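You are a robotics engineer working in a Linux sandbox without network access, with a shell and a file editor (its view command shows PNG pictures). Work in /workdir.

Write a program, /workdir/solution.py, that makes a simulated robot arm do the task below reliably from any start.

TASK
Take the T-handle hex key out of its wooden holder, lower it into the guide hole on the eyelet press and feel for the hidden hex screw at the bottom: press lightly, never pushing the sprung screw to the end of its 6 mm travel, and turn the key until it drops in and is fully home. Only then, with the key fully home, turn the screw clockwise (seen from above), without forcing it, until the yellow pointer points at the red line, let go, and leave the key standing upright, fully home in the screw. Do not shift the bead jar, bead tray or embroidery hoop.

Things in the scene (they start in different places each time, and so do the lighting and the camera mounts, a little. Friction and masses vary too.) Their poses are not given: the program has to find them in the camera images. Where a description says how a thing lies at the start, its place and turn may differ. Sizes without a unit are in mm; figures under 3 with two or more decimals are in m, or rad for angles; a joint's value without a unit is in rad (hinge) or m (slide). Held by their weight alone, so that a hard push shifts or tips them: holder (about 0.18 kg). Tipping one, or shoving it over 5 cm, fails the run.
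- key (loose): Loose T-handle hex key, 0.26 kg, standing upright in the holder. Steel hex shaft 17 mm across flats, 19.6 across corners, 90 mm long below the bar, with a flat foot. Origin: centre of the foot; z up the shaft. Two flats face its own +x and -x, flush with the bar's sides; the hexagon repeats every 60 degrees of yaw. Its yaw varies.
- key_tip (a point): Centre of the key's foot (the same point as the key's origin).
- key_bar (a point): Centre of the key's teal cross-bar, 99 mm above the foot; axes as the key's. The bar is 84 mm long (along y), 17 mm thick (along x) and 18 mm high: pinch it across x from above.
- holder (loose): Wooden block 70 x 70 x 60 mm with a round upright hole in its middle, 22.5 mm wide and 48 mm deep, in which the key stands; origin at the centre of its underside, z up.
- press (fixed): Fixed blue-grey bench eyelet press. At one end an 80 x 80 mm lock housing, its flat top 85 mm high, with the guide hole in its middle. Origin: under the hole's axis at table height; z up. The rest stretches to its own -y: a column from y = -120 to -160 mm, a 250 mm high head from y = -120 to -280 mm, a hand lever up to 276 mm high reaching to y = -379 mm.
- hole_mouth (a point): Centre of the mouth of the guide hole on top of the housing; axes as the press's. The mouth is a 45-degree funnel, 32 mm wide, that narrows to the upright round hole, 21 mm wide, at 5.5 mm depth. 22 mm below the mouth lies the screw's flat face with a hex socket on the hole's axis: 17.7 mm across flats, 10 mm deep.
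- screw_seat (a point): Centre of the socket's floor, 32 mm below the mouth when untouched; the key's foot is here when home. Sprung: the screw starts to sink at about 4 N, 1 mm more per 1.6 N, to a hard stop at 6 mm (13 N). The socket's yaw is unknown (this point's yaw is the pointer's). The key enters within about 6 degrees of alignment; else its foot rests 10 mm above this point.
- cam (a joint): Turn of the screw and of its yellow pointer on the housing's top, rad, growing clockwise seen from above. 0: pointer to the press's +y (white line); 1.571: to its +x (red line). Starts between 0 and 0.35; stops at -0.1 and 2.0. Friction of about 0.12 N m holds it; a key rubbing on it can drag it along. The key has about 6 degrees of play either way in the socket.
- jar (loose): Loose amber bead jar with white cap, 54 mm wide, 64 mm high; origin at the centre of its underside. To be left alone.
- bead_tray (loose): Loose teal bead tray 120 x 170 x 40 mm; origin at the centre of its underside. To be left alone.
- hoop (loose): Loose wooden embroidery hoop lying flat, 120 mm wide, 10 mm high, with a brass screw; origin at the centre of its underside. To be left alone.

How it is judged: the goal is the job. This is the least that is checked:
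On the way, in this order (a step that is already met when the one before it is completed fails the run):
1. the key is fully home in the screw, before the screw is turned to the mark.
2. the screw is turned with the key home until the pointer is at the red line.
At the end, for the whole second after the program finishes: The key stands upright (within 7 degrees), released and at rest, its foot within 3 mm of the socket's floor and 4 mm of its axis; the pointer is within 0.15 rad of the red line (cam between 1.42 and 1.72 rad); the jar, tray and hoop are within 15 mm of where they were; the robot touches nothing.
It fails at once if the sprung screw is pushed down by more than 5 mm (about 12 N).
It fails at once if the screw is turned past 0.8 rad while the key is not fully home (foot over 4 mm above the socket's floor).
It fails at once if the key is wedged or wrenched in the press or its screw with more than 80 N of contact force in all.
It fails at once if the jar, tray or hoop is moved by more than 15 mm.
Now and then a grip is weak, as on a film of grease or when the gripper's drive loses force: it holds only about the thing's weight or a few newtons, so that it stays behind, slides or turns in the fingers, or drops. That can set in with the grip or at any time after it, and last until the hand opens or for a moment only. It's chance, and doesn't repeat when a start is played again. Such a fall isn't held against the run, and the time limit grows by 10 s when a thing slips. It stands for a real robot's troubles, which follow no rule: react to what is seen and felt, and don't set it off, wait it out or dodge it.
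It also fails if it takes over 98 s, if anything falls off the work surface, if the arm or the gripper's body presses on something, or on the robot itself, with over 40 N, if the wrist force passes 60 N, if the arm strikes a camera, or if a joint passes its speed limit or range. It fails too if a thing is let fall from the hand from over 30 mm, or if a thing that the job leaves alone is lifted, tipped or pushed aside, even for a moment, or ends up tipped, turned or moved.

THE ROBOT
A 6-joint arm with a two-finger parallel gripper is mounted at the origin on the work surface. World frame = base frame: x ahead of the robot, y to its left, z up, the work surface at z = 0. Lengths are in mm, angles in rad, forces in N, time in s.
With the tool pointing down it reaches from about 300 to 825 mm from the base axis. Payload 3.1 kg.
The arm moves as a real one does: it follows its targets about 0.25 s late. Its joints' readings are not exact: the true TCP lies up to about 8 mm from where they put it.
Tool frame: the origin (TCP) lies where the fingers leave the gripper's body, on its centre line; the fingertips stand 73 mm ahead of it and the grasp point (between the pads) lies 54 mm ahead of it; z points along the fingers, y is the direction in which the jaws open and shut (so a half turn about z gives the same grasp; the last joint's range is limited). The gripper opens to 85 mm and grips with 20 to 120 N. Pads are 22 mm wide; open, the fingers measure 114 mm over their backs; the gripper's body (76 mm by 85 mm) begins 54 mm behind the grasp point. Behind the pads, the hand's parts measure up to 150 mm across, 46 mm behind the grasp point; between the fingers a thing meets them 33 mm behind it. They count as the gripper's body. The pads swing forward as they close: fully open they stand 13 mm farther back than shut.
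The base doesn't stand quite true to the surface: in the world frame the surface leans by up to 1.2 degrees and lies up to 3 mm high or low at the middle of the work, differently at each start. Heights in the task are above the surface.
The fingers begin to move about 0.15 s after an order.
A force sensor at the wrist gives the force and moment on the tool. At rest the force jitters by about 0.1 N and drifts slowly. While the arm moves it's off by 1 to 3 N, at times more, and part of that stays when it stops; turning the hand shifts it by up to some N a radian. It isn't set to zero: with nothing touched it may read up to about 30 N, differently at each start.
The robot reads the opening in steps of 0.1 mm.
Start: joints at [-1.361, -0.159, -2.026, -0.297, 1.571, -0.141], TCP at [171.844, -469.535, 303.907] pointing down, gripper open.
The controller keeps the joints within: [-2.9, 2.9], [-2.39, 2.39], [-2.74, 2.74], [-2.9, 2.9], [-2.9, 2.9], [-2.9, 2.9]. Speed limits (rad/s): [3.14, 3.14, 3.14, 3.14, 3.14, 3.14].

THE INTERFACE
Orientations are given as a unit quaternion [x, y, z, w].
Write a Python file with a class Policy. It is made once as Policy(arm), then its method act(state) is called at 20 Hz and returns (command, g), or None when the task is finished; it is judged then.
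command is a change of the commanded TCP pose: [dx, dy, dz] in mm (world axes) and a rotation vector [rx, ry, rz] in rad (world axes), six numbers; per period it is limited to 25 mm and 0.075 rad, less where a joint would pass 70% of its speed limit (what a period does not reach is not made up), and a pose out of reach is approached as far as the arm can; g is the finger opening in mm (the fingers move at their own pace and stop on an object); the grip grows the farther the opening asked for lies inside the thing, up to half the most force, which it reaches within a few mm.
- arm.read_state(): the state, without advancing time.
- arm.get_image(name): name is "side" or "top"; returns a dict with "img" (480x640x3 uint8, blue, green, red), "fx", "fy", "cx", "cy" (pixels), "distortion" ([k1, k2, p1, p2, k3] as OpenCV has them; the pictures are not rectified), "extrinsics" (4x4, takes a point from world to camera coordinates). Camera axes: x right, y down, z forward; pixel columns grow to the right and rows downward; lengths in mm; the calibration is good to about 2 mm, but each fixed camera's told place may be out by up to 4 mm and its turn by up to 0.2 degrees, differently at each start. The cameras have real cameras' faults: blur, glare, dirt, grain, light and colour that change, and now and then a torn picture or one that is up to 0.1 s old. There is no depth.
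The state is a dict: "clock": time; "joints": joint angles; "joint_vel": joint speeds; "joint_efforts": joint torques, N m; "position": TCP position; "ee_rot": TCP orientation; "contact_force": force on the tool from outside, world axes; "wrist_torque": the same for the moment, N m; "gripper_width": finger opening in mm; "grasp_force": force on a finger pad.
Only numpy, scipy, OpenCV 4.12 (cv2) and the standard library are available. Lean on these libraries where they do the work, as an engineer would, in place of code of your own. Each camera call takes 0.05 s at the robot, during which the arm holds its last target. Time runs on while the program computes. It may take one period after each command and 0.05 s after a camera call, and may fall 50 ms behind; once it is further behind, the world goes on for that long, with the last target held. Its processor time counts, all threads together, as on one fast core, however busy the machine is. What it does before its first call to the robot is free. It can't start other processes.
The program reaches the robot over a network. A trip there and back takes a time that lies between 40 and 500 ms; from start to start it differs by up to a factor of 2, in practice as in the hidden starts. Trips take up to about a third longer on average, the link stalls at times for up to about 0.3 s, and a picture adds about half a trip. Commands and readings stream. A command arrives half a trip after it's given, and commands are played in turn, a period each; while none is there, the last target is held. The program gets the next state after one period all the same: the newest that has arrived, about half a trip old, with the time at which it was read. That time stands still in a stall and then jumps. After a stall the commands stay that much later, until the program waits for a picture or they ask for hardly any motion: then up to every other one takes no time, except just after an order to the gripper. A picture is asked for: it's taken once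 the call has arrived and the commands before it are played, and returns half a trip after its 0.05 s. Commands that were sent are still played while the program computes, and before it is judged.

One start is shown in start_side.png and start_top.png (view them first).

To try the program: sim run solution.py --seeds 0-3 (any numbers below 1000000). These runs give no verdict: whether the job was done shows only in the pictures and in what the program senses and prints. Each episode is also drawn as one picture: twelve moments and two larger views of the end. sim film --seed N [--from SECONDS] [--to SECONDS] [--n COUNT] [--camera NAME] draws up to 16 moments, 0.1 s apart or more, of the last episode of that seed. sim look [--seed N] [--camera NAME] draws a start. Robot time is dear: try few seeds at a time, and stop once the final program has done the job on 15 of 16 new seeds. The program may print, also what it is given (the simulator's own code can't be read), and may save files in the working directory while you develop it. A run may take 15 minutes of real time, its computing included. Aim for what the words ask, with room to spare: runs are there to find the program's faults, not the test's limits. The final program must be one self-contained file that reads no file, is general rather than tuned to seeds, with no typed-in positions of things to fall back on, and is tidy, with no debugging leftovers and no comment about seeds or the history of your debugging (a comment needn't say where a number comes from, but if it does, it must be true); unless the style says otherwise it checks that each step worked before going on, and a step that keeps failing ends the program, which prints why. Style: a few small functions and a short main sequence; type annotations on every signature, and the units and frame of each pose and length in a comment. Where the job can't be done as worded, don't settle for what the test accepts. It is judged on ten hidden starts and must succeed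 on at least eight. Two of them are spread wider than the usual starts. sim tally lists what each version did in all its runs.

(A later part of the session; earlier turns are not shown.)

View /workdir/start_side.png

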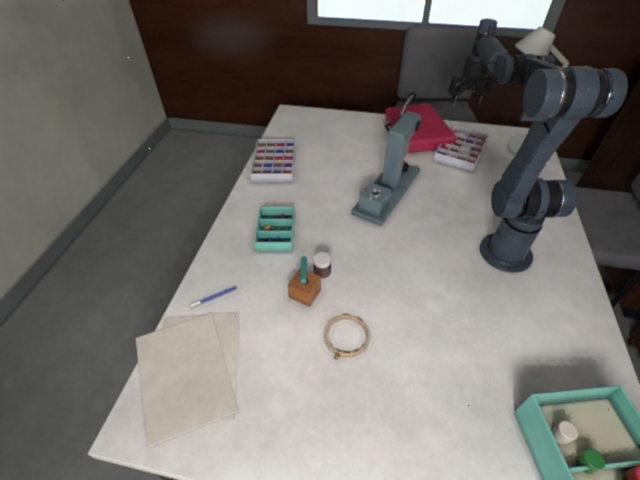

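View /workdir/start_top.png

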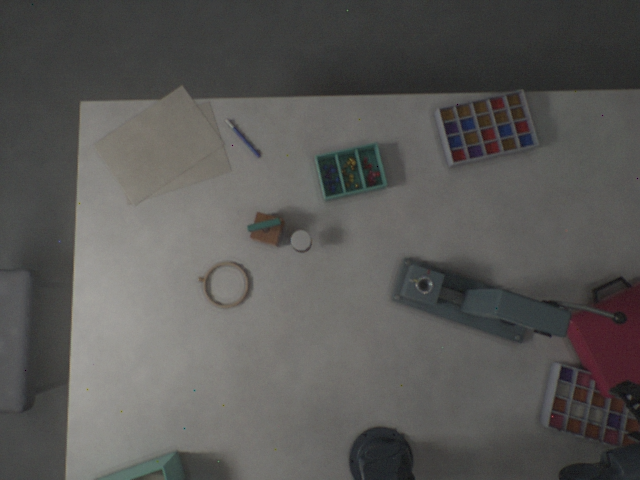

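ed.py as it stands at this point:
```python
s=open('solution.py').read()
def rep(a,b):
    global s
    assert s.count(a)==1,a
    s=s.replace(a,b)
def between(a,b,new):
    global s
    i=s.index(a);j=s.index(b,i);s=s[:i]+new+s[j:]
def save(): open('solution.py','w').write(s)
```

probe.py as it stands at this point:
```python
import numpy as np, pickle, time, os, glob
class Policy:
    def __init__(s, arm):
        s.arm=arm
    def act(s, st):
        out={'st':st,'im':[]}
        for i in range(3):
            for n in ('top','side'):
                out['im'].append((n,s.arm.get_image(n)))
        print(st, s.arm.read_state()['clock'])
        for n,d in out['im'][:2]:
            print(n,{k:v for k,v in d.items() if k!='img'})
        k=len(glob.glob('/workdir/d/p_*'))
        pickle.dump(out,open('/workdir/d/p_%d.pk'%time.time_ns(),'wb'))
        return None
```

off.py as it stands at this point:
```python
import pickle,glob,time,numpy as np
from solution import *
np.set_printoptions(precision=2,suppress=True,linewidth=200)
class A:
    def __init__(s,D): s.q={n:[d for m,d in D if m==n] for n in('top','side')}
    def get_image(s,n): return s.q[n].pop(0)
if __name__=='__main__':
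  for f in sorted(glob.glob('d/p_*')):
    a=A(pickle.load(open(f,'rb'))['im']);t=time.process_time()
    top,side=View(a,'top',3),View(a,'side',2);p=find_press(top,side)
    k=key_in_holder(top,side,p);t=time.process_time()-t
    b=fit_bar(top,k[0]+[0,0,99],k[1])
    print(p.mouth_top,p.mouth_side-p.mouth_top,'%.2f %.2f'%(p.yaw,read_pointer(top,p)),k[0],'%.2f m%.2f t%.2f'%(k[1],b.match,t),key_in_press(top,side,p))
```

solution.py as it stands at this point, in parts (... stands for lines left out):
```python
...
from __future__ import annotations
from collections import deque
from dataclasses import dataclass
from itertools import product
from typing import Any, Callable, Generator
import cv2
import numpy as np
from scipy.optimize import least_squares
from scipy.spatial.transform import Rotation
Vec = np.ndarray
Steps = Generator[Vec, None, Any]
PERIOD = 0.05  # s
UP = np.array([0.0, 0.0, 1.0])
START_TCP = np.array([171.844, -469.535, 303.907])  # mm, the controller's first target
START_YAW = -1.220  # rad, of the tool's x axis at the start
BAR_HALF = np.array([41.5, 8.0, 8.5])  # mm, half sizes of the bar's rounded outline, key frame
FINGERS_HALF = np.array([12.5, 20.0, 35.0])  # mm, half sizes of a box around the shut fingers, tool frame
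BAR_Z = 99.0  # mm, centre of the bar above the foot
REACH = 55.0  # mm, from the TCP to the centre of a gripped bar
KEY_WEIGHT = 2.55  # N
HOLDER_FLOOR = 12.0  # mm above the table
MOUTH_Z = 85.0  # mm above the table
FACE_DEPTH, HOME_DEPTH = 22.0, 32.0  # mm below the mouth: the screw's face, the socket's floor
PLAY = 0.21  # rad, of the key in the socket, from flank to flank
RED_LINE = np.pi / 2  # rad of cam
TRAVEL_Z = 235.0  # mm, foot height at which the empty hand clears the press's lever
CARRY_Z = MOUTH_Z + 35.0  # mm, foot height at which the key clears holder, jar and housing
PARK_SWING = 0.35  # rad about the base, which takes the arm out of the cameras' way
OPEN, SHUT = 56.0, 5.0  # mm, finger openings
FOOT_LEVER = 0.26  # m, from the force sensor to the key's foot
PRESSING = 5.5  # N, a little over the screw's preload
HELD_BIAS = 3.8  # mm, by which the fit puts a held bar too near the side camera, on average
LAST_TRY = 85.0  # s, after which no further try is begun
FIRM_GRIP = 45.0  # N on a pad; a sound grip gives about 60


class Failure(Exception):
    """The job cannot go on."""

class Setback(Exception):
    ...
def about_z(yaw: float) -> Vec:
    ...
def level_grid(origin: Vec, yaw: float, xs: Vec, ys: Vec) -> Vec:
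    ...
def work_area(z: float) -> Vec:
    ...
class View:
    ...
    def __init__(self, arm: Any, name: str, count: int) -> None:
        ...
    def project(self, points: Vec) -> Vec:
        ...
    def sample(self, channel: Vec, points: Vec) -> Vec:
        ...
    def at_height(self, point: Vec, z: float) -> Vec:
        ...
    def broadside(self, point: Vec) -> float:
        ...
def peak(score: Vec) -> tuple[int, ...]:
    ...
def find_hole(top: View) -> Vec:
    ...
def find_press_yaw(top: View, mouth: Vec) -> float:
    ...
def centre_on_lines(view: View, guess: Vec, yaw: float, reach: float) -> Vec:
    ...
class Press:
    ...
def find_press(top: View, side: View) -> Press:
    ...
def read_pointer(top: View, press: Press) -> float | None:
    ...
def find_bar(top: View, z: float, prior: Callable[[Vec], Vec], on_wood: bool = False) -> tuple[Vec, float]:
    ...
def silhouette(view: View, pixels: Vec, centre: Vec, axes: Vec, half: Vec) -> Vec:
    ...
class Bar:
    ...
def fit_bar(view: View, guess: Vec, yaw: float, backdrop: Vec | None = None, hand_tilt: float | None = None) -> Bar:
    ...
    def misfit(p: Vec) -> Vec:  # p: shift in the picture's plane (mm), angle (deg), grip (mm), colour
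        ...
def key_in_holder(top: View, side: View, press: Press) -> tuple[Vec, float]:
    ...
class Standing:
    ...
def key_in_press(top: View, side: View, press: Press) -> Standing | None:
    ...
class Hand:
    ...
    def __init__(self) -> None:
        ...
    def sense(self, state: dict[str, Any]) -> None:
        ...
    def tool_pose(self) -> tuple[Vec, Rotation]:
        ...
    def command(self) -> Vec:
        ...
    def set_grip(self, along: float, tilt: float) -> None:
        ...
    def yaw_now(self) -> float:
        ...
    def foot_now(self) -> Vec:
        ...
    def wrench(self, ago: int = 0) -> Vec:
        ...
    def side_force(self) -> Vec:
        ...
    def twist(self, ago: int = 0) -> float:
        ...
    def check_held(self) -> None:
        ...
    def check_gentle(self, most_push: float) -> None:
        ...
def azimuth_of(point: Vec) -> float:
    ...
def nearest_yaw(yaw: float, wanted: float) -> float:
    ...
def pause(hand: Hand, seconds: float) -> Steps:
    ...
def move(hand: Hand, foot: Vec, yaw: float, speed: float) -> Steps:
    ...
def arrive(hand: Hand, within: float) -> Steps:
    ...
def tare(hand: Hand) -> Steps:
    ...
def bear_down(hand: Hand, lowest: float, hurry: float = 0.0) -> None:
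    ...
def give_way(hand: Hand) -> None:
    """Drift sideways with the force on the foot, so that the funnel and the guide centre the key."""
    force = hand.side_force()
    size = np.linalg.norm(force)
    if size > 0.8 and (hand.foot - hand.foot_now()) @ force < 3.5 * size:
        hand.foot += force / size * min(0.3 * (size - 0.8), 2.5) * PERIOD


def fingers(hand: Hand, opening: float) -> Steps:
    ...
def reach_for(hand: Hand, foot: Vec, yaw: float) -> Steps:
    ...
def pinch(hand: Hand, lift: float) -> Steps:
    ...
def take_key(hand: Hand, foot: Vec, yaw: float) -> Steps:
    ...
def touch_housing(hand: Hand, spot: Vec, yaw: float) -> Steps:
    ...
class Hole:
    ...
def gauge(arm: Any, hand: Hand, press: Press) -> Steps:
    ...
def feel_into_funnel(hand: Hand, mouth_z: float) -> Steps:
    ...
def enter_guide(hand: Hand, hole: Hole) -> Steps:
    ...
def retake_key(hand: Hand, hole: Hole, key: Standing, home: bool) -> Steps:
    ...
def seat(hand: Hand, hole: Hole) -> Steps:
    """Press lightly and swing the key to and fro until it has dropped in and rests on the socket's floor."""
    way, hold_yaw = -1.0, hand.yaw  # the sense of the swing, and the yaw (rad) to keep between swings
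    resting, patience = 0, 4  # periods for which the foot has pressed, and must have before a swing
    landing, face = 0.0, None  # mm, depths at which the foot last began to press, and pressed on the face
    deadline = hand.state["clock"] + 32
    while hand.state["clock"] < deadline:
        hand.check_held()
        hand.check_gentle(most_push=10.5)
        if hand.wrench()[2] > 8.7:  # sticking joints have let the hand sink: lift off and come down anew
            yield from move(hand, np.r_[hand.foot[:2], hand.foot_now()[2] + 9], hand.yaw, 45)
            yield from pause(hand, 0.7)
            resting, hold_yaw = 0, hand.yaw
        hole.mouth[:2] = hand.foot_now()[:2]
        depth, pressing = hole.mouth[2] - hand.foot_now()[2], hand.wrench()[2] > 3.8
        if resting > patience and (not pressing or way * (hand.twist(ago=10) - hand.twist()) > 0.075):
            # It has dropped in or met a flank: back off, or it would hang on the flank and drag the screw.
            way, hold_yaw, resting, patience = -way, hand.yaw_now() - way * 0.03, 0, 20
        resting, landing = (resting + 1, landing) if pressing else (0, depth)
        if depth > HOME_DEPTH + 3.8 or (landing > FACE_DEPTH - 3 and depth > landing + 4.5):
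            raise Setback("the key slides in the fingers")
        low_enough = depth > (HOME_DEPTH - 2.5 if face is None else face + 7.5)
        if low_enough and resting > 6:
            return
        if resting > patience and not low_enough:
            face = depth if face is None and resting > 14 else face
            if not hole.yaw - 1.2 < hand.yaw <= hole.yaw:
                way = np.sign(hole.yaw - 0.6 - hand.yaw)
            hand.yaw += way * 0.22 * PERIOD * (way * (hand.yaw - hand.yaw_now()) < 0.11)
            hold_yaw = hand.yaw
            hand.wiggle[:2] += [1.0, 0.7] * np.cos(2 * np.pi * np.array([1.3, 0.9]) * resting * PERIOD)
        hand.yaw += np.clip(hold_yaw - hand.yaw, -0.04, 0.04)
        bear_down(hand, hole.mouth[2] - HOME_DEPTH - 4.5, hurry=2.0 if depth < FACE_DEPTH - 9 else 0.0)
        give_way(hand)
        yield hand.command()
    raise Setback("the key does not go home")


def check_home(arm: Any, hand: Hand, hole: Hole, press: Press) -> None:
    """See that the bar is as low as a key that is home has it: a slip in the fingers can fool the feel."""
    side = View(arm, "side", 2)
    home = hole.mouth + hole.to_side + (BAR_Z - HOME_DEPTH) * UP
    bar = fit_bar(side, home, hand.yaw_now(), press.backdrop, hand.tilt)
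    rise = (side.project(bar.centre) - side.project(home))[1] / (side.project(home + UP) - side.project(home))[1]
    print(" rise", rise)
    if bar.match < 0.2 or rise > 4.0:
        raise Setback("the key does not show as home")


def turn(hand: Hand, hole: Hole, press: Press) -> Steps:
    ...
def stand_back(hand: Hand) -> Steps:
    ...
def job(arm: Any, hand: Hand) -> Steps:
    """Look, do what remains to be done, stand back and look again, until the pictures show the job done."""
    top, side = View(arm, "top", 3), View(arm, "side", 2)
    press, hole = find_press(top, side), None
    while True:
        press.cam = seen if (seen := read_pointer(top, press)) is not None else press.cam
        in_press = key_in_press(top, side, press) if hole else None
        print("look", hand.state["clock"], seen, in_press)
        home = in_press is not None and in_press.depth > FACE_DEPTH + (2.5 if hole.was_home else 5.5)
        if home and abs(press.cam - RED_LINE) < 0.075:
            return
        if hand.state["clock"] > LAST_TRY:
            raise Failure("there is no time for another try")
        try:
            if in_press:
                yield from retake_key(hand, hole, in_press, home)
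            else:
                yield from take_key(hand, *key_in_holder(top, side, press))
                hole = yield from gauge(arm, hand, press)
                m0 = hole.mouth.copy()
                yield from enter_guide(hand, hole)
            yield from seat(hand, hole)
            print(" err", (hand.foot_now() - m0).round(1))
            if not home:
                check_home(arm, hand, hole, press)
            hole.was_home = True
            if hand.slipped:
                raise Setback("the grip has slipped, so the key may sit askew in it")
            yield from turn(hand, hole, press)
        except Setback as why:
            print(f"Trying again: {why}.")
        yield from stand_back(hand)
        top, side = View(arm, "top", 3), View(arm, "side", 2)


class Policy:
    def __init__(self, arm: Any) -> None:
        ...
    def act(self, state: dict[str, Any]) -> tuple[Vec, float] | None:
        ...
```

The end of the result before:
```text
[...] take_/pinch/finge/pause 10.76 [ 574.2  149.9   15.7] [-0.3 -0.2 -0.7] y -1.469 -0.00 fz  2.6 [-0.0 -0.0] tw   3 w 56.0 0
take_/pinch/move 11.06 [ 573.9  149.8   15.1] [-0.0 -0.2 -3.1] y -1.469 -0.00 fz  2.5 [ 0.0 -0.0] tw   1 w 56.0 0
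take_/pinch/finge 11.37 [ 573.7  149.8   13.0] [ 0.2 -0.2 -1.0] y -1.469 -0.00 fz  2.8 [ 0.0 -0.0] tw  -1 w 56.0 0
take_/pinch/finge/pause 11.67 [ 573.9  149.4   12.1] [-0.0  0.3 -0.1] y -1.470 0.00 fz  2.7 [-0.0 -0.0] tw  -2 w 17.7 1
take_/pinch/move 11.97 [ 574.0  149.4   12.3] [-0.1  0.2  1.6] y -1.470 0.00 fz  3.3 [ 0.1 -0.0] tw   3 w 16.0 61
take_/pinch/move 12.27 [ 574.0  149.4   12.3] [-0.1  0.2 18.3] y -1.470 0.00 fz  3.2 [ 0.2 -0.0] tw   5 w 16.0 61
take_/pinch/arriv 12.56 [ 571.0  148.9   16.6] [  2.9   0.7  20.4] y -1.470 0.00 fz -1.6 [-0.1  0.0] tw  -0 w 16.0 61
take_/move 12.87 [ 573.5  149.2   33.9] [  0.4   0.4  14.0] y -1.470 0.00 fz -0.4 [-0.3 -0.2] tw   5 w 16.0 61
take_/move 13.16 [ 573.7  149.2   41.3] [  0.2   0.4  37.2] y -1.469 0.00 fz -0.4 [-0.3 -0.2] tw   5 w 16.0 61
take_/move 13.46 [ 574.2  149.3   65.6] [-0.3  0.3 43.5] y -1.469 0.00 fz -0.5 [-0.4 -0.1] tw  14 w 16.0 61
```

```bash
cd /workdir; cp v_nodither.py solution.py; python3 - <<'E'
from ed import *
rep('''    deadline = hand.state["clock"] + 32
    while hand.state["clock"] < deadline:''','''    while hand.state["clock"] < LAST_TRY + 3:''')
rep("LAST_TRY = 85.0","LAST_TRY = 81.0")
rep('    print(" rise", rise)\n','')
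rep('        print("look", hand.state["clock"], seen, in_press)\n','')
rep('                m0 = hole.mouth.copy()\n','')
rep('            print(" err", (hand.foot_now() - m0).round(1))\n','')
rep("size > 0.8 and","size > 0.6 and");rep("(size - 0.8)","(size - 0.6)")
save()
E
cat -n solution.py | sed -n '150,700p'; sim run probe.py --seeds 100-123 | grep -c "^seed"; python3 off.py | tail -24
```

```text
   150	    if score.max() <= 0:
   151	        raise Failure("the lines on the lock housing are not to be seen")
   152	    return candidates[peak(score)]
   153	
   154	
   155	@dataclass
   156	class Press:
   157	    """The press as the cameras see it; each has its own calibration error, hence its own mouth (mm)."""
   158	    yaw: float  # rad
   159	    mouth_top: Vec
   160	    mouth_side: Vec
   161	    backdrop: Vec  # the side camera's teal map without the key at the press
   162	    facing: float  # rad, the yaw at which a bar over the mouth lies square to the side camera
   163	    cam: float = 0.17  # rad, the screw's turn as last seen or felt; at first the middle of its starting range
   164	
   165	
   166	def find_press(top: View, side: View) -> Press:
   167	    rough = find_hole(top)
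   168	    yaw = find_press_yaw(top, rough)
   169	    mouth = centre_on_lines(top, rough, yaw, 5.0)
   170	    return Press(yaw, mouth, centre_on_lines(side, mouth, yaw, 16.0), side.teal, side.broadside(mouth))
   171	
   172	
   173	def read_pointer(top: View, press: Press) -> float | None:
   174	    """The cam angle (rad), or None if the pointer is hidden."""
   175	    cams = np.arange(-0.4, 2.3, 0.01)
   176	    rays = np.stack([np.sin(cams), np.cos(cams), 0 * cams], -1) @ about_z(press.yaw).T
   177	    yellow = top.sample(top.yellow, press.mouth_top + UP + rays[:, None] * np.arange(22.0, 28.1)[:, None])
   178	    profile = cv2.GaussianBlur(np.maximum(yellow - np.percentile(yellow, 60), 0).mean(1), (0, 0), 6).ravel()
   179	    return float(cams[profile.argmax()]) if profile.max() > 0.08 else None
   180	
   181	
   182	def find_bar(top: View, z: float, prior: Callable[[Vec], Vec], on_wood: bool = False) -> tuple[Vec, float]:
   183	    """Rough centre (mm) at height z and yaw (rad) of a teal bar; prior weights world points."""
   184	    area = work_area(z)
   185	    weight = np.maximum(prior(area), 0)
   186	    teal, warm = top.sample(top.teal, area), top.sample(top.warm, area)
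   187	    x, y = np.mgrid[-56:57:2, -56:57:2]
   188	    yaws, scores = np.arange(0, np.pi, np.pi / 18), []
   189	    for yaw in yaws:
   190	        u, v = abs(x * np.cos(yaw) + y * np.sin(yaw)), abs(y * np.cos(yaw) - x * np.sin(yaw))
   191	        masks = (u < 42) & (v < 8.5), (u < 54) & (v < 20) & ((u > 44) | (v > 11)), (u < 25) & (v > 11) & (v < 28)
   192	        bar, rim, flanks = (mask / mask.sum() for mask in masks)
   193	        score = weight * np.maximum(cv2.filter2D(teal, -1, bar - rim), 0)
   194	        scores.append(score * np.maximum(cv2.filter2D(warm, -1, flanks - bar), 0) if on_wood else score)
   195	    turn, row, col = peak(np.array(scores))
   196	    return area[row, col], yaws[turn]
   197	
   198	
   199	def silhouette(view: View, pixels: Vec, centre: Vec, axes: Vec, half: Vec) -> Vec:
   200	    """How far each pixel is covered, 0 to 1, by a box with this centre (mm), axes and half sizes (mm)."""
   201	    corners = view.project(centre + (np.array(list(product((-1, 1), repeat=3))) * half) @ axes.T)
   202	    hull = corners[cv2.convexHull(corners.astype(np.float32), returnPoints=False).ravel()]
   203	    edges = np.roll(hull, -1, 0) - hull
   204	    inward = edges[:, ::-1] * [-1, 1] / np.linalg.norm(edges, axis=1, keepdims=True)
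   205	    return 0.5 + 0.5 * np.tanh((pixels @ inward.T - (hull * inward).sum(1)).min(1))
   206	
   207	
   208	@dataclass
   209	class Bar:
   210	    centre: Vec  # mm, on the line of sight to the bar's centre
   211	    yaw: float  # rad
   212	    tilt: float  # rad, about the key frame's y
   213	    grip: float  # mm, where the fingers are along the key frame's x
   214	    match: float  # 0 to 1, the share of the teal around it that the fit explains
   215	
   216	
   217	def fit_bar(view: View, guess: Vec, yaw: float, backdrop: Vec | None = None, hand_tilt: float | None = None) -> Bar:
   218	    """Fit the bar's outline near guess (mm): its yaw or, in a hand with hand_tilt (rad), its tilt and grip."""
   219	    held = hand_tilt is not None
   220	    col, row = view.project(guess).round().astype(int)
   221	    rows, cols = np.mgrid[row - 22:row + 23, col - 24:col + 25].reshape(2, -1)
   222	    rows, cols = rows.clip(0, view.teal.shape[0] - 1), cols.clip(0, view.teal.shape[1] - 1)
   223	    pixels, seen = np.stack([cols, rows], -1).astype(float), view.teal[rows, cols]
   224	    behind = 0 * seen if backdrop is None else backdrop[rows, cols]
   225	    hand_axes = Rotation.from_euler("ZY", [yaw, hand_tilt or 0.0]).as_matrix()
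   226	    near = np.sign(hand_axes[:2, 0] @ (view.eye - guess)[:2])  # which end of the bar is in front of the fingers
   227	
   228	    def misfit(p: Vec) -> Vec:  # p: shift in the picture's plane (mm), angle (deg), grip (mm), colour
   229	        centre, angle = guess + p[:2] @ view.rot[:2], np.radians(p[2])
   230	        axes = Rotation.from_euler("ZY", [yaw, angle] if held else [yaw + angle, 0]).as_matrix()
   231	        bar = silhouette(view, pixels, centre, axes, BAR_HALF)
   232	        drawn = bar * p[4] + (1 - bar) * behind
   233	        if held:
   234	            pads = centre + p[3] * axes[:, 0]
   235	            fingers = silhouette(view, pixels, pads + 15 * hand_axes[:, 2], hand_axes, FINGERS_HALF)
   236	            in_front = bar * silhouette(view, pixels, pads + near * 44 * axes[:, 0], axes, BAR_HALF - [12, 0, 0])
   237	            drawn *= 1 - fingers * (1 - in_front)
   238	        return drawn - seen
   239	
   240	    colour = max(np.percentile(seen - behind, 98), 0.02)
   241	    starts = [np.array([u, v, 0, 0, colour]) for u, v in product(np.arange(-18.0, 19.0, 6.0), repeat=2)]
   242	    start = min(starts, key=lambda p: np.square(misfit(p)).sum())
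   243	    p = least_squares(misfit, start, x_scale=[1, 1, 1, 1, 0.02], loss="soft_l1", f_scale=colour / 2, max_nfev=20).x
   244	    match = 1 - np.square(misfit(p)).sum() / np.square(misfit(p * [1, 1, 1, 1, 0])).sum()
   245	    angle = np.radians(p[2])
   246	    return Bar(guess + p[:2] @ view.rot[:2], yaw if held else yaw + angle, angle if held else 0.0, p[3],
   247	               match if p[4] > 0.03 else 0.0)
   248	
   249	
   250	def key_in_holder(top: View, side: View, press: Press) -> tuple[Vec, float]:
   251	    """Foot (mm) and yaw (rad) of the key that stands in its holder."""
   252	    z = HOLDER_FLOOR + BAR_Z
   253	    wood = cv2.blur(side.warm, (15, 15))
   254	    rough, yaw = find_bar(top, z + 7, lambda area: side.sample(wood, area - 85 * UP), on_wood=True)
   255	    bar = fit_bar(top, top.at_height(rough, z), yaw)
   256	    if bar.match < 0.3:
   257	        raise Failure("the key stands neither in its holder nor in the press")
   258	    shared_error = (press.mouth_side - press.mouth_top) * [0.5, 0.25, 0]
   259	    return top.at_height(bar.centre, z) - BAR_Z * UP + shared_error, bar.yaw
   260	
   261	
   262	@dataclass
   263	class Standing:
   264	    """The key standing free in the guide hole."""
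   265	    depth: float  # mm, of its foot below the mouth
   266	    yaw: float  # rad
   267	    lean: Vec  # mm, level offset of the bar from the hole's axis
   268	
   269	
   270	def key_in_press(top: View, side: View, press: Press) -> Standing | None:
   271	    z = MOUTH_Z + BAR_Z - HOME_DEPTH
   272	    rough, yaw = find_bar(top, z + 7, lambda area: np.linalg.norm((area - press.mouth_top)[..., :2], axis=-1) < 30)
   273	    above = fit_bar(top, top.at_height(rough, z), yaw)
   274	    guess = top.at_height(above.centre, z + 5) + press.mouth_side - press.mouth_top
   275	    beside = fit_bar(side, guess, above.yaw, press.backdrop)
   276	    if min(above.match, beside.match) < 0.3:
   277	        return None
   278	    height = min(z + np.arange(-15, 35, 0.25), key=lambda h: np.linalg.norm(
   279	        top.at_height(above.centre, h) - press.mouth_top - side.at_height(beside.centre, h) + press.mouth_side))
   280	    lean = (top.at_height(above.centre, height) - press.mouth_top) * [1, 1, 0]
   281	    depth = MOUTH_Z + BAR_Z - height
   282	    return Standing(depth, above.yaw, lean) if np.linalg.norm(lean) < 18 and depth > FACE_DEPTH - 8 else None
   283	
   284	
   285	# ---------------------------------------------------------------- moving and feeling
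   286	
   287	class Hand:
   288	    """The arm, steered by the foot (mm) and yaw (rad) of the upright key that it holds or is to hold."""
   289	
   290	    def __init__(self) -> None:
   291	        self.state: dict[str, Any] = {}
   292	        self.opening = OPEN  # mm
   293	        self.offset = (BAR_Z + REACH) * UP  # mm, the TCP in the key frame
   294	        self.tilt = self.upright_tilt = 0.0  # rad, the tool's turn about the key frame's y: present and wanted
   295	        self.foot, self.yaw = START_TCP - self.offset, START_YAW  # the target
   296	        self.tcp, self.rot = self.tool_pose()  # the target as last sent
   297	        self.zero = np.zeros(6)  # wrist force (N) and moment (N m) with nothing touched
   298	        self.slipped = False  # whether the grip has been weak since the fingers closed
   299	        self.readings: deque[Vec] = deque(maxlen=13)  # the latest raw forces and moments
   300	
   301	    def sense(self, state: dict[str, Any]) -> None:
   302	        self.state = state
   303	        self.slipped |= state["grasp_force"] < FIRM_GRIP
   304	        self.readings.append(np.r_[state["contact_force"], state["wrist_torque"]])
   305	
   306	    def tool_pose(self) -> tuple[Vec, Rotation]:
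   307	        return self.foot + about_z(self.yaw) @ self.offset, Rotation.from_euler("ZYX", [self.yaw, self.tilt, np.pi])
   308	
   309	    def command(self) -> Vec:
   310	        """The change of the TCP's pose that takes it to the present target."""
   311	        tcp, rot = self.tool_pose()
   312	        change = np.r_[tcp - self.tcp, (rot * self.rot.inv()).as_rotvec()]
   313	        self.tcp, self.rot = tcp, rot
   314	        return change
   315	
   316	    def set_grip(self, along: float, tilt: float) -> None:
   317	        """Note that the pads are along mm from the bar's centre and that the tool's tilt (rad) rights the key."""
   318	        offset = np.array([along + REACH * np.sin(tilt), 0.0, BAR_Z + REACH * np.cos(tilt)])
   319	        self.foot = self.foot + about_z(self.yaw) @ (self.offset - offset)
   320	        self.offset, self.upright_tilt = offset, tilt
   321	
   322	    def yaw_now(self) -> float:
   323	        x_axis = Rotation.from_quat(self.state["ee_rot"]).apply([1.0, 0.0, 0.0])
   324	        return self.yaw + (np.arctan2(x_axis[1], x_axis[0]) - self.yaw + np.pi) % (2 * np.pi) - np.pi
   325	
   326	    def foot_now(self) -> Vec:
   327	        return self.state["position"] - about_z(self.yaw_now()) @ self.offset
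   328	
   329	    def wrench(self, ago: int = 0) -> Vec:
   330	        """Force (N) and moment (N m) on the key, world axes, so many periods ago."""
   331	        return np.median(np.array(self.readings)[::-1][ago:ago + 3], axis=0) - self.zero
   332	
   333	    def side_force(self) -> Vec:
   334	        """Level force on the foot (N), taken from the moment, which drifts less than the force."""
   335	        wrench = self.wrench()
   336	        return np.array([-wrench[4], wrench[3], 0.0]) / FOOT_LEVER
   337	
   338	    def twist(self, ago: int = 0) -> float:
   339	        """Anticlockwise moment about the shaft (N m), so many periods ago; its zero drifts as the hand turns."""
   340	        moment = self.wrench(ago)[3:]
   341	        return moment[2] + (about_z(self.yaw) @ self.offset / 1000)[:2] @ moment[:2] / FOOT_LEVER
   342	
   343	    def check_held(self) -> None:
   344	        if not 12.0 < self.state["gripper_width"] < 21.0:
   345	            raise Setback("the bar is not squarely between the fingers")
   346	
   347	    def check_gentle(self, most_push: float) -> None:
   348	        if self.wrench()[2] > most_push or np.linalg.norm(self.side_force()) > 18:
   349	            raise Setback("the key meets too much force")
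   350	        if abs(self.twist() - self.twist(ago=10)) > 0.2:
   351	            raise Setback("the key turns too stiffly")
   352	
   353	
   354	def azimuth_of(point: Vec) -> float:
   355	    return float(np.arctan2(point[1], point[0]))
   356	
   357	
   358	def nearest_yaw(yaw: float, wanted: float) -> float:
   359	    """The yaw (rad) nearest to wanted that gives the same grip."""
   360	    return wanted + (yaw - wanted + np.pi / 2) % np.pi - np.pi / 2
   361	
   362	
   363	def pause(hand: Hand, seconds: float) -> Steps:
   364	    for _ in range(round(seconds / PERIOD)):
   365	        yield hand.command()
   366	
   367	
   368	def move(hand: Hand, foot: Vec, yaw: float, speed: float) -> Steps:
   369	    """Ease the target to foot (mm) and yaw (rad) on an arc about the base, at speed (mm/s) on average."""
   370	    start, goal = (np.array([np.hypot(p[0], p[1]), azimuth_of(p), p[2], *angles])
   371	                   for p, *angles in ((hand.foot, hand.yaw, hand.tilt), (foot, yaw, hand.upright_tilt)))
   372	    seconds = max(np.linalg.norm(foot - hand.foot) / speed, abs(goal - start)[3:].max() / 0.9) + 0.2
   373	    for t in np.linspace(0, 1, round(seconds / PERIOD) + 1)[1:]:
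   374	        radius, azimuth, z, hand.yaw, hand.tilt = start + (goal - start) * t * t * (3 - 2 * t)
   375	        hand.foot = np.array([radius * np.cos(azimuth), radius * np.sin(azimuth), z])
   376	        yield hand.command()
   377	
   378	
   379	def arrive(hand: Hand, within: float) -> Steps:
   380	    """Wait until the arm is within so many mm of its target; make up for any motion that it cut short."""
   381	    for tick in range(1, 121):
   382	        if np.linalg.norm(hand.state["position"] - hand.tcp) < within and abs(hand.yaw_now() - hand.yaw) < 0.02:
   383	            return
   384	        if tick % 50 == 0:
   385	            foot, yaw = hand.foot, hand.yaw
   386	            hand.foot, hand.yaw = hand.foot_now(), hand.yaw_now()
   387	            hand.tcp, hand.rot = hand.state["position"], Rotation.from_quat(hand.state["ee_rot"])
   388	            yield from move(hand, foot, yaw, 60)
   389	        yield hand.command()
   390	    raise Failure("the arm does not reach its target")
   391	
   392	
   393	def tare(hand: Hand) -> Steps:
   394	    readings = []
   395	    for _ in range(6):
   396	        yield hand.command()
   397	        readings.append(hand.wrench())
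   398	    hand.zero = hand.zero + np.median(readings, axis=0)
   399	
   400	
   401	def bear_down(hand: Hand, lowest: float, hurry: float = 0.0) -> None:
   402	    """Lower the target, to no less than lowest (mm), while the foot presses with less than PRESSING.
   403	
   404	    The target leads the measured height by a bounded distance (hurry adds mm to it), so late or
   405	    stalled readings cannot build up force. It does not hunt: the joints stick at each reversal.
< truncated lines 257-322 >
...eld()
   472	
   473	
   474	def touch_housing(hand: Hand, spot: Vec, yaw: float) -> Steps:
   475	    """Stand the key on the housing's top at spot (mm), with this yaw (rad)."""
   476	    yield from move(hand, np.r_[spot[:2], CARRY_Z], yaw, 180)
   477	    hand.check_held()
   478	    yield from move(hand, spot + 15 * UP, yaw, 45)
   479	    yield from arrive(hand, 1.2)
   480	    yield from tare(hand)
   481	    for _ in range(240):
   482	        hand.check_held()
   483	        if hand.wrench()[2] > 1.8:
   484	            yield from pause(hand, 0.5)
   485	            return
   486	        bear_down(hand, spot[2] - 20)
   487	        yield hand.command()
   488	    raise Failure("the key's foot does not meet the housing")
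   489	
   490	
   491	@dataclass
   492	class Hole:
   493	    """The guide hole as the arm knows it."""
   494	    mouth: Vec  # mm, the arm's reading of the foot when that is at the mouth's centre
   495	    to_side: Vec  # mm, from the arm's reading of the bar to where the side camera sees it
   496	    yaw: float  # rad, at which the key goes in; it leaves the wrist room to search and to turn
   497	    was_home: bool = False
   498	
   499	
   500	def gauge(arm: Any, hand: Hand, press: Press) -> Steps:
   501	    """Measure how the key lies in the hand and return the Hole.
   502	
   503	    Touching the housing gives the height; a side picture of the bar then gives the rest.
   504	    """
   505	    spot = press.mouth_top + about_z(press.yaw) @ [-27.0, -20.0, 0.0]
   506	    for _ in range(3):
   507	        yield from touch_housing(hand, spot, press.facing)
   508	        side = View(arm, "side", 2)
   509	        yield from pause(hand, 0.1)
   510	        guess = spot + press.mouth_side - press.mouth_top + BAR_Z * UP
   511	        bar = fit_bar(side, guess, press.facing, press.backdrop, hand.tilt)
   512	        askew = abs(bar.tilt) > (0.08 if hand.slipped else 0.2)  # rad; shadows can feign a small tilt
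   513	        if bar.match > 0.3:
   514	            hand.set_grip(bar.grip, hand.tilt - bar.tilt * askew)
   515	        to_side = side.at_height(bar.centre, MOUTH_Z + BAR_Z) - BAR_Z * UP - hand.foot_now()
   516	        yield from move(hand, hand.foot + 22 * UP, hand.yaw, 50)
   517	        yield from pause(hand, 0.3)
   518	        if bar.match > 0.3 and not askew:
   519	            mouth = press.mouth_side - to_side + HELD_BIAS * about_z(press.facing)[:, 1]
   520	            return Hole(mouth, to_side, azimuth_of(mouth) + 0.65)
   521	    raise Failure("the key does not show upright in the hand")
   522	
   523	
   524	def feel_into_funnel(hand: Hand, mouth_z: float) -> Steps:
   525	    """Lower the key; returns whether its foot got past the funnel below mouth_z (mm)."""
   526	    depths = deque(maxlen=70)
   527	    while len(depths) < depths.maxlen or depths[-1] - depths[0] > 0.5:
   528	        hand.check_held()
   529	        depths.append(mouth_z - hand.foot_now()[2])
   530	        if depths[-1] > 11:
   531	            return True
   532	        bear_down(hand, mouth_z - 16)
   533	        give_way(hand)
   534	        yield hand.command()
   535	    return False
   536	
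   537	
   538	def enter_guide(hand: Hand, hole: Hole) -> Steps:
   539	    """Put the key into the guide hole; if it lands on the rim, lift it and try a little to the side."""
   540	    yaw = hole.yaw
   541	    for aside in ((0, 0, 0), (0, 7, 0), (0, -7, 0), (7, 0, 0), (-7, 0, 0)):  # mm
   542	        yield from move(hand, hole.mouth + aside + 16 * UP, yaw, 60)
   543	        yield from move(hand, hole.mouth + aside + 3 * UP, yaw, 40)
   544	        yield from arrive(hand, 1.0)
   545	        yield from tare(hand)
   546	        if (yield from feel_into_funnel(hand, hole.mouth[2])):
   547	            return
   548	        yield from move(hand, np.r_[hand.foot[:2], hole.mouth[2] + 16], yaw, 25)
   549	    raise Failure("the key does not enter the guide hole")
   550	
   551	
   552	def retake_key(hand: Hand, hole: Hole, key: Standing, home: bool) -> Steps:
   553	    """Grip the key that stands in the guide hole; if it leans along its bar, which the pads cannot right, tilt it up."""
   554	    yaw = nearest_yaw(key.yaw, hand.yaw + PARK_SWING)
   555	    foot = hole.mouth - (HOME_DEPTH if home else FACE_DEPTH) * UP
   556	    along = about_z(yaw)[:, 0]
   557	    lean = 0.0 if home else key.lean @ along  # mm
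   558	    yield from reach_for(hand, foot + lean * along, yaw)
   559	    yield from pinch(hand, lift=0.0)
   560	    if not home:
   561	        hand.set_grip(0.0, -lean / BAR_Z)
   562	        yield from move(hand, foot + 6 * UP, yaw, 10)
   563	        yield from pause(hand, 0.7)
   564	
   565	
   566	def seat(hand: Hand, hole: Hole) -> Steps:
   567	    """Press lightly and swing the key to and fro until it has dropped in and rests on the socket's floor."""
   568	    way, hold_yaw = -1.0, hand.yaw  # the sense of the swing, and the yaw (rad) to keep between swings
   569	    resting, patience = 0, 4  # periods for which the foot has pressed, and must have before a swing
   570	    landing, face = 0.0, None  # mm, depths at which the foot last began to press, and pressed on the face
   571	    while hand.state["clock"] < LAST_TRY + 3:
   572	        hand.check_held()
   573	        hand.check_gentle(most_push=10.5)
   574	        if hand.wrench()[2] > 8.7:  # sticking joints have let the hand sink: lift off and come down anew
   575	            yield from move(hand, np.r_[hand.foot[:2], hand.foot_now()[2] + 9], hand.yaw, 45)
   576	            yield from pause(hand, 0.7)
   577	            resting, hold_yaw = 0, hand.yaw
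   578	        hole.mouth[:2] = hand.foot_now()[:2]
   579	        depth, pressing = hole.mouth[2] - hand.foot_now()[2], hand.wrench()[2] > 3.8
   580	        if resting > patience and (not pressing or way * (hand.twist(ago=10) - hand.twist()) > 0.075):
   581	            # It has dropped in or met a flank: back off, or it would hang on the flank and drag the screw.
   582	            way, hold_yaw, resting, patience = -way, hand.yaw_now() - way * 0.03, 0, 20
   583	        resting, landing = (resting + 1, landing) if pressing else (0, depth)
   584	        if depth > HOME_DEPTH + 3.8 or (landing > FACE_DEPTH - 3 and depth > landing + 4.5):
   585	            raise Setback("the key slides in the fingers")
   586	        low_enough = depth > (HOME_DEPTH - 2.5 if face is None else face + 7.5)
   587	        if low_enough and resting > 6:
   588	            return
   589	        if resting > patience and not low_enough:
   590	            face = depth if face is None and resting > 14 else face
   591	            if not hole.yaw - 1.2 < hand.yaw <= hole.yaw:
   592	                way = np.sign(hole.yaw - 0.6 - hand.yaw)
   593	            hand.yaw += way * 0.22 * PERIOD * (way * (hand.yaw - hand.yaw_now()) < 0.11)
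   594	            hold_yaw = hand.yaw
   595	        hand.yaw += np.clip(hold_yaw - hand.yaw, -0.04, 0.04)
   596	        bear_down(hand, hole.mouth[2] - HOME_DEPTH - 4.5, hurry=2.0 if depth < FACE_DEPTH - 9 else 0.0)
   597	        give_way(hand)
   598	        yield hand.command()
   599	    raise Setback("the key does not go home")
   600	
   601	
   602	def check_home(arm: Any, hand: Hand, hole: Hole, press: Press) -> None:
   603	    """See that the bar is as low as a key that is home has it: a slip in the fingers can fool the feel."""
   604	    side = View(arm, "side", 2)
   605	    home = hole.mouth + hole.to_side + (BAR_Z - HOME_DEPTH) * UP
   606	    bar = fit_bar(side, home, hand.yaw_now(), press.backdrop, hand.tilt)
   607	    rise = (side.project(bar.centre) - side.project(home))[1] / (side.project(home + UP) - side.project(home))[1]
   608	    if bar.match < 0.2 or rise > 4.0:
   609	        raise Setback("the key does not show as home")
   610	
   611	
   612	def turn(hand: Hand, hole: Hole, press: Press) -> Steps:
   613	    """Ease off the spring, take up the play and turn the screw until its pointer is at the red line."""
   614	    first_cam, first_yaw = press.cam, hand.yaw_now()
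   615	    way = np.sign(first_cam - RED_LINE)  # of the yaw, which runs against the cam
   616	    flank = first_yaw + way * PLAY / 2  # the yaw at which the screw begins to follow
   617	    sunk = max(hand.wrench()[2] - 4.0, 0.0) / 1.6  # mm, by the spring's rate
   618	    rest_z = min(hand.foot_now()[2] + sunk, hole.mouth[2] - HOME_DEPTH + 0.5)  # mm, the foot on the unpressed screw
   619	    yaws, loads = [], []
   620	    for _ in range(300):
   621	        yaw = hand.yaw_now()
   622	        in_play = abs(yaw - first_yaw) < PLAY + 0.07
   623	        if in_play:
   624	            yaws.append(yaw)
   625	            loads.append(-way * hand.twist())
   626	            if max(loads) - min(loads) > 0.06:
   627	                flank = yaws[np.argmax(np.array(loads) > max(loads) - 0.045)]
   628	        press.cam = first_cam - way * max(way * (yaw - flank), 0.0)
   629	        goal = flank + first_cam - RED_LINE
   630	        if way * (goal - yaw) < 0.01:
   631	            return
   632	        hand.check_held()
   633	        hand.check_gentle(most_push=9.5)
   634	        step = (0.2 if in_play else 0.4) * PERIOD
   635	        hand.yaw += np.clip(goal - hand.yaw, -step, step)
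   636	        if hand.foot[2] < rest_z + (2.0 if hand.wrench()[2] > 7.5 else 0.0):
   637	            hand.foot[2] += 2.0 * PERIOD
   638	        give_way(hand)
   639	        yield hand.command()
   640	    raise Setback("the hand does not finish the turn")
   641	
   642	
   643	def stand_back(hand: Hand) -> Steps:
   644	    """Let go, rise and swing out of both cameras' sight of the key."""
   645	    yield from fingers(hand, OPEN)
   646	    hand.set_grip(0.0, 0.0)
   647	    yield from move(hand, np.r_[hand.foot[:2], TRAVEL_Z], hand.yaw, 170)
   648	    aside = about_z(-PARK_SWING)[:2, :2] @ hand.foot[:2] * min(1.0, 550 / np.linalg.norm(hand.foot[:2]))
   649	    yield from move(hand, np.r_[aside, TRAVEL_Z], hand.yaw - PARK_SWING, 280)
   650	    yield from arrive(hand, 25.0)
   651	
   652	
   653	def job(arm: Any, hand: Hand) -> Steps:
   654	    """Look, do what remains to be done, stand back and look again, until the pictures show the job done."""
   655	    top, side = View(arm, "top", 3), View(arm, "side", 2)
   656	    press, hole = find_press(top, side), None
   657	    while True:
   658	        press.cam = seen if (seen := read_pointer(top, press)) is not None else press.cam
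   659	        in_press = key_in_press(top, side, press) if hole else None
   660	        home = in_press is not None and in_press.depth > FACE_DEPTH + (2.5 if hole.was_home else 5.5)
   661	        if home and abs(press.cam - RED_LINE) < 0.075:
   662	            return
   663	        if hand.state["clock"] > LAST_TRY:
   664	            raise Failure("there is no time for another try")
   665	        try:
   666	            if in_press:
   667	                yield from retake_key(hand, hole, in_press, home)
   668	            else:
   669	                yield from take_key(hand, *key_in_holder(top, side, press))
   670	                hole = yield from gauge(arm, hand, press)
   671	                yield from enter_guide(hand, hole)
   672	            yield from seat(hand, hole)
   673	            if not home:
   674	                check_home(arm, hand, hole, press)
   675	            hole.was_home = True
   676	            if hand.slipped:
   677	                raise Setback("the grip has slipped, so the key may sit askew in it")
   678	            yield from turn(hand, hole, press)
   679	        except Setback as why:
   680	            print(f"Trying again: {why}.")
   681	        yield from stand_back(hand)
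   682	        top, side = View(arm, "top", 3), View(arm, "side", 2)
   683	
   684	
   685	class Policy:
   686	    def __init__(self, arm: Any) -> None:
   687	        cv2.setNumThreads(1)
   688	        self.hand = Hand()
   689	        self.steps = job(arm, self.hand)
   690	
   691	    def act(self, state: dict[str, Any]) -> tuple[Vec, float] | None:
   692	        self.hand.sense(state)
   693	        try:
   694	            return next(self.steps), self.hand.opening
   695	        except StopIteration:
   696	            print("Done: the key is home and the pointer is at the red line.")
   697	        except Failure as why:
   698	            print(f"Stopped: {why}.")
   699	        return None
24
[604.95 -47.9   85.  ] [2.3  8.46 0.  ] -0.32 0.23 [529.43 113.74  12.  ] 1.84 m0.91 t0.46 None
[ 465.83 -139.01   85.  ] [-1.94 -3.01  0.  ] -0.14 0.16 [494.58 125.51  12.  ] 1.73 m0.91 t0.45 None
[ 568.1 -148.3   85. ] [-2.64 -1.74  0.  ] 0.26 -0.01 [425.33 125.83  12.  ] 2.07 m0.78 t0.44 None
[581.15 -86.17  85.  ] [ 0.12 -5.25  0.  ] 0.07 0.31 [636.46 308.11  12.  ] 1.96 m0.86 t0.42 None
[644.03 -51.82  85.  ] [1.16 0.47 0.  ] -0.26 0.28 [549.82 130.91  12.  ] 2.07 m0.93 t0.42 None
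[660.21 -55.01  85.  ] [ 0.22 -0.76  0.  ] -0.04 0.05 [542.12 109.11  12.  ] 1.60 m0.88 t0.43 None
[613.75  26.5   85.  ] [-4.25 -9.75  0.  ] 0.00 0.09 [657.53 231.22  12.  ] 1.58 m0.86 t0.42 None
[537.32 -47.81  85.  ] [1.77 3.08 0.  ] 0.17 0.06 [461.8  112.76  12.  ] 0.67 m0.89 t0.45 None
[567.09  50.38  85.  ] [2.  2.3 0. ] -0.10 0.01 [442.5  105.61  12.  ] 1.64 m0.92 t0.43 None
[507.8  -31.74  85.  ] [-1.06  6.16  0.  ] -0.11 0.07 [553.1  185.54  12.  ] 1.85 m0.93 t0.44 None
[562.5  -85.75  85.  ] [ 8.  -7.5  0. ] 0.00 0.31 [539.1   56.54  12.  ] 1.96 m0.87 t0.44 None
[ 440.18 -197.74   85.  ] [ 5.86 -3.15  0.  ] 0.10 0.01 [557.18 122.38  12.  ] 1.22 m0.85 t0.55 None
[ 580.69 -220.93   85.  ] [3.42 0.76 0.  ] 0.15 0.20 [650.44 115.1   12.  ] 1.58 m0.84 t0.50 None
[481.95  17.49  85.  ] [-0.72 -3.57  0.  ] 0.08 0.38 [532.72 268.63  12.  ] 1.53 m0.87 t0.45 None
[565.69 -79.94  85.  ] [ -1.78 -10.     0.  ] -0.35 0.17 [505.89 125.07  12.  ] 2.08 m0.89 t0.45 None
[ 543.24 -160.02   85.  ] [ 9.67 -5.21  0.  ] 0.23 0.01 [489.06  78.94  12.  ] 2.12 m0.72 t0.50 None
[526.71  12.68  85.  ] [ 0.59 -1.81  0.  ] -0.09 0.14 [508.89 232.53  12.  ] 1.35 m0.88 t0.52 None
[508.3  -77.74  85.  ] [ 3.21 -4.21  0.  ] 0.31 0.20 [648.99 228.43  12.  ] 1.83 m0.39 t0.46 None
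[693.83 -22.01  85.  ] [ 2.01 -0.17  0.  ] -0.21 0.02 [537.57 174.    12.  ] 2.61 m0.93 t0.43 None
[700.11  70.1   85.  ] [ -2.53 -14.02   0.  ] 1.13 1.68 [621.67 239.02  12.  ] 1.20 m0.91 t0.43 None
[ 487.52 -202.56   85.  ] [3.1  1.58 0.  ] 0.10 0.19 [580.61 197.65  12.  ] 0.94 m0.86 t0.45 None
[ 566.58 -142.16   85.  ] [  5.02 -10.46   0.  ] -0.20 0.19 [594.74 157.32  12.  ] 1.11 m0.91 t0.43 None
[ 641.41 -164.93   85.  ] [10.59 12.82  0.  ] 0.05 0.26 [580.43 196.06  12.  ] 1.02 m0.89 t0.43 None
[ 642.11 -164.85   85.  ] [-5.79 -1.74  0.  ] -0.23 0.30 [588.32  82.68  12.  ] 2.50 m0.52 t0.46 None
/workdir/solution.py:244: RuntimeWarning: invalid value encountered in scalar divide
  match = 1 - np.square(misfit(p)).sum() / np.square(misfit(p * [1, 1, 1, 1, 0])).sum()
```

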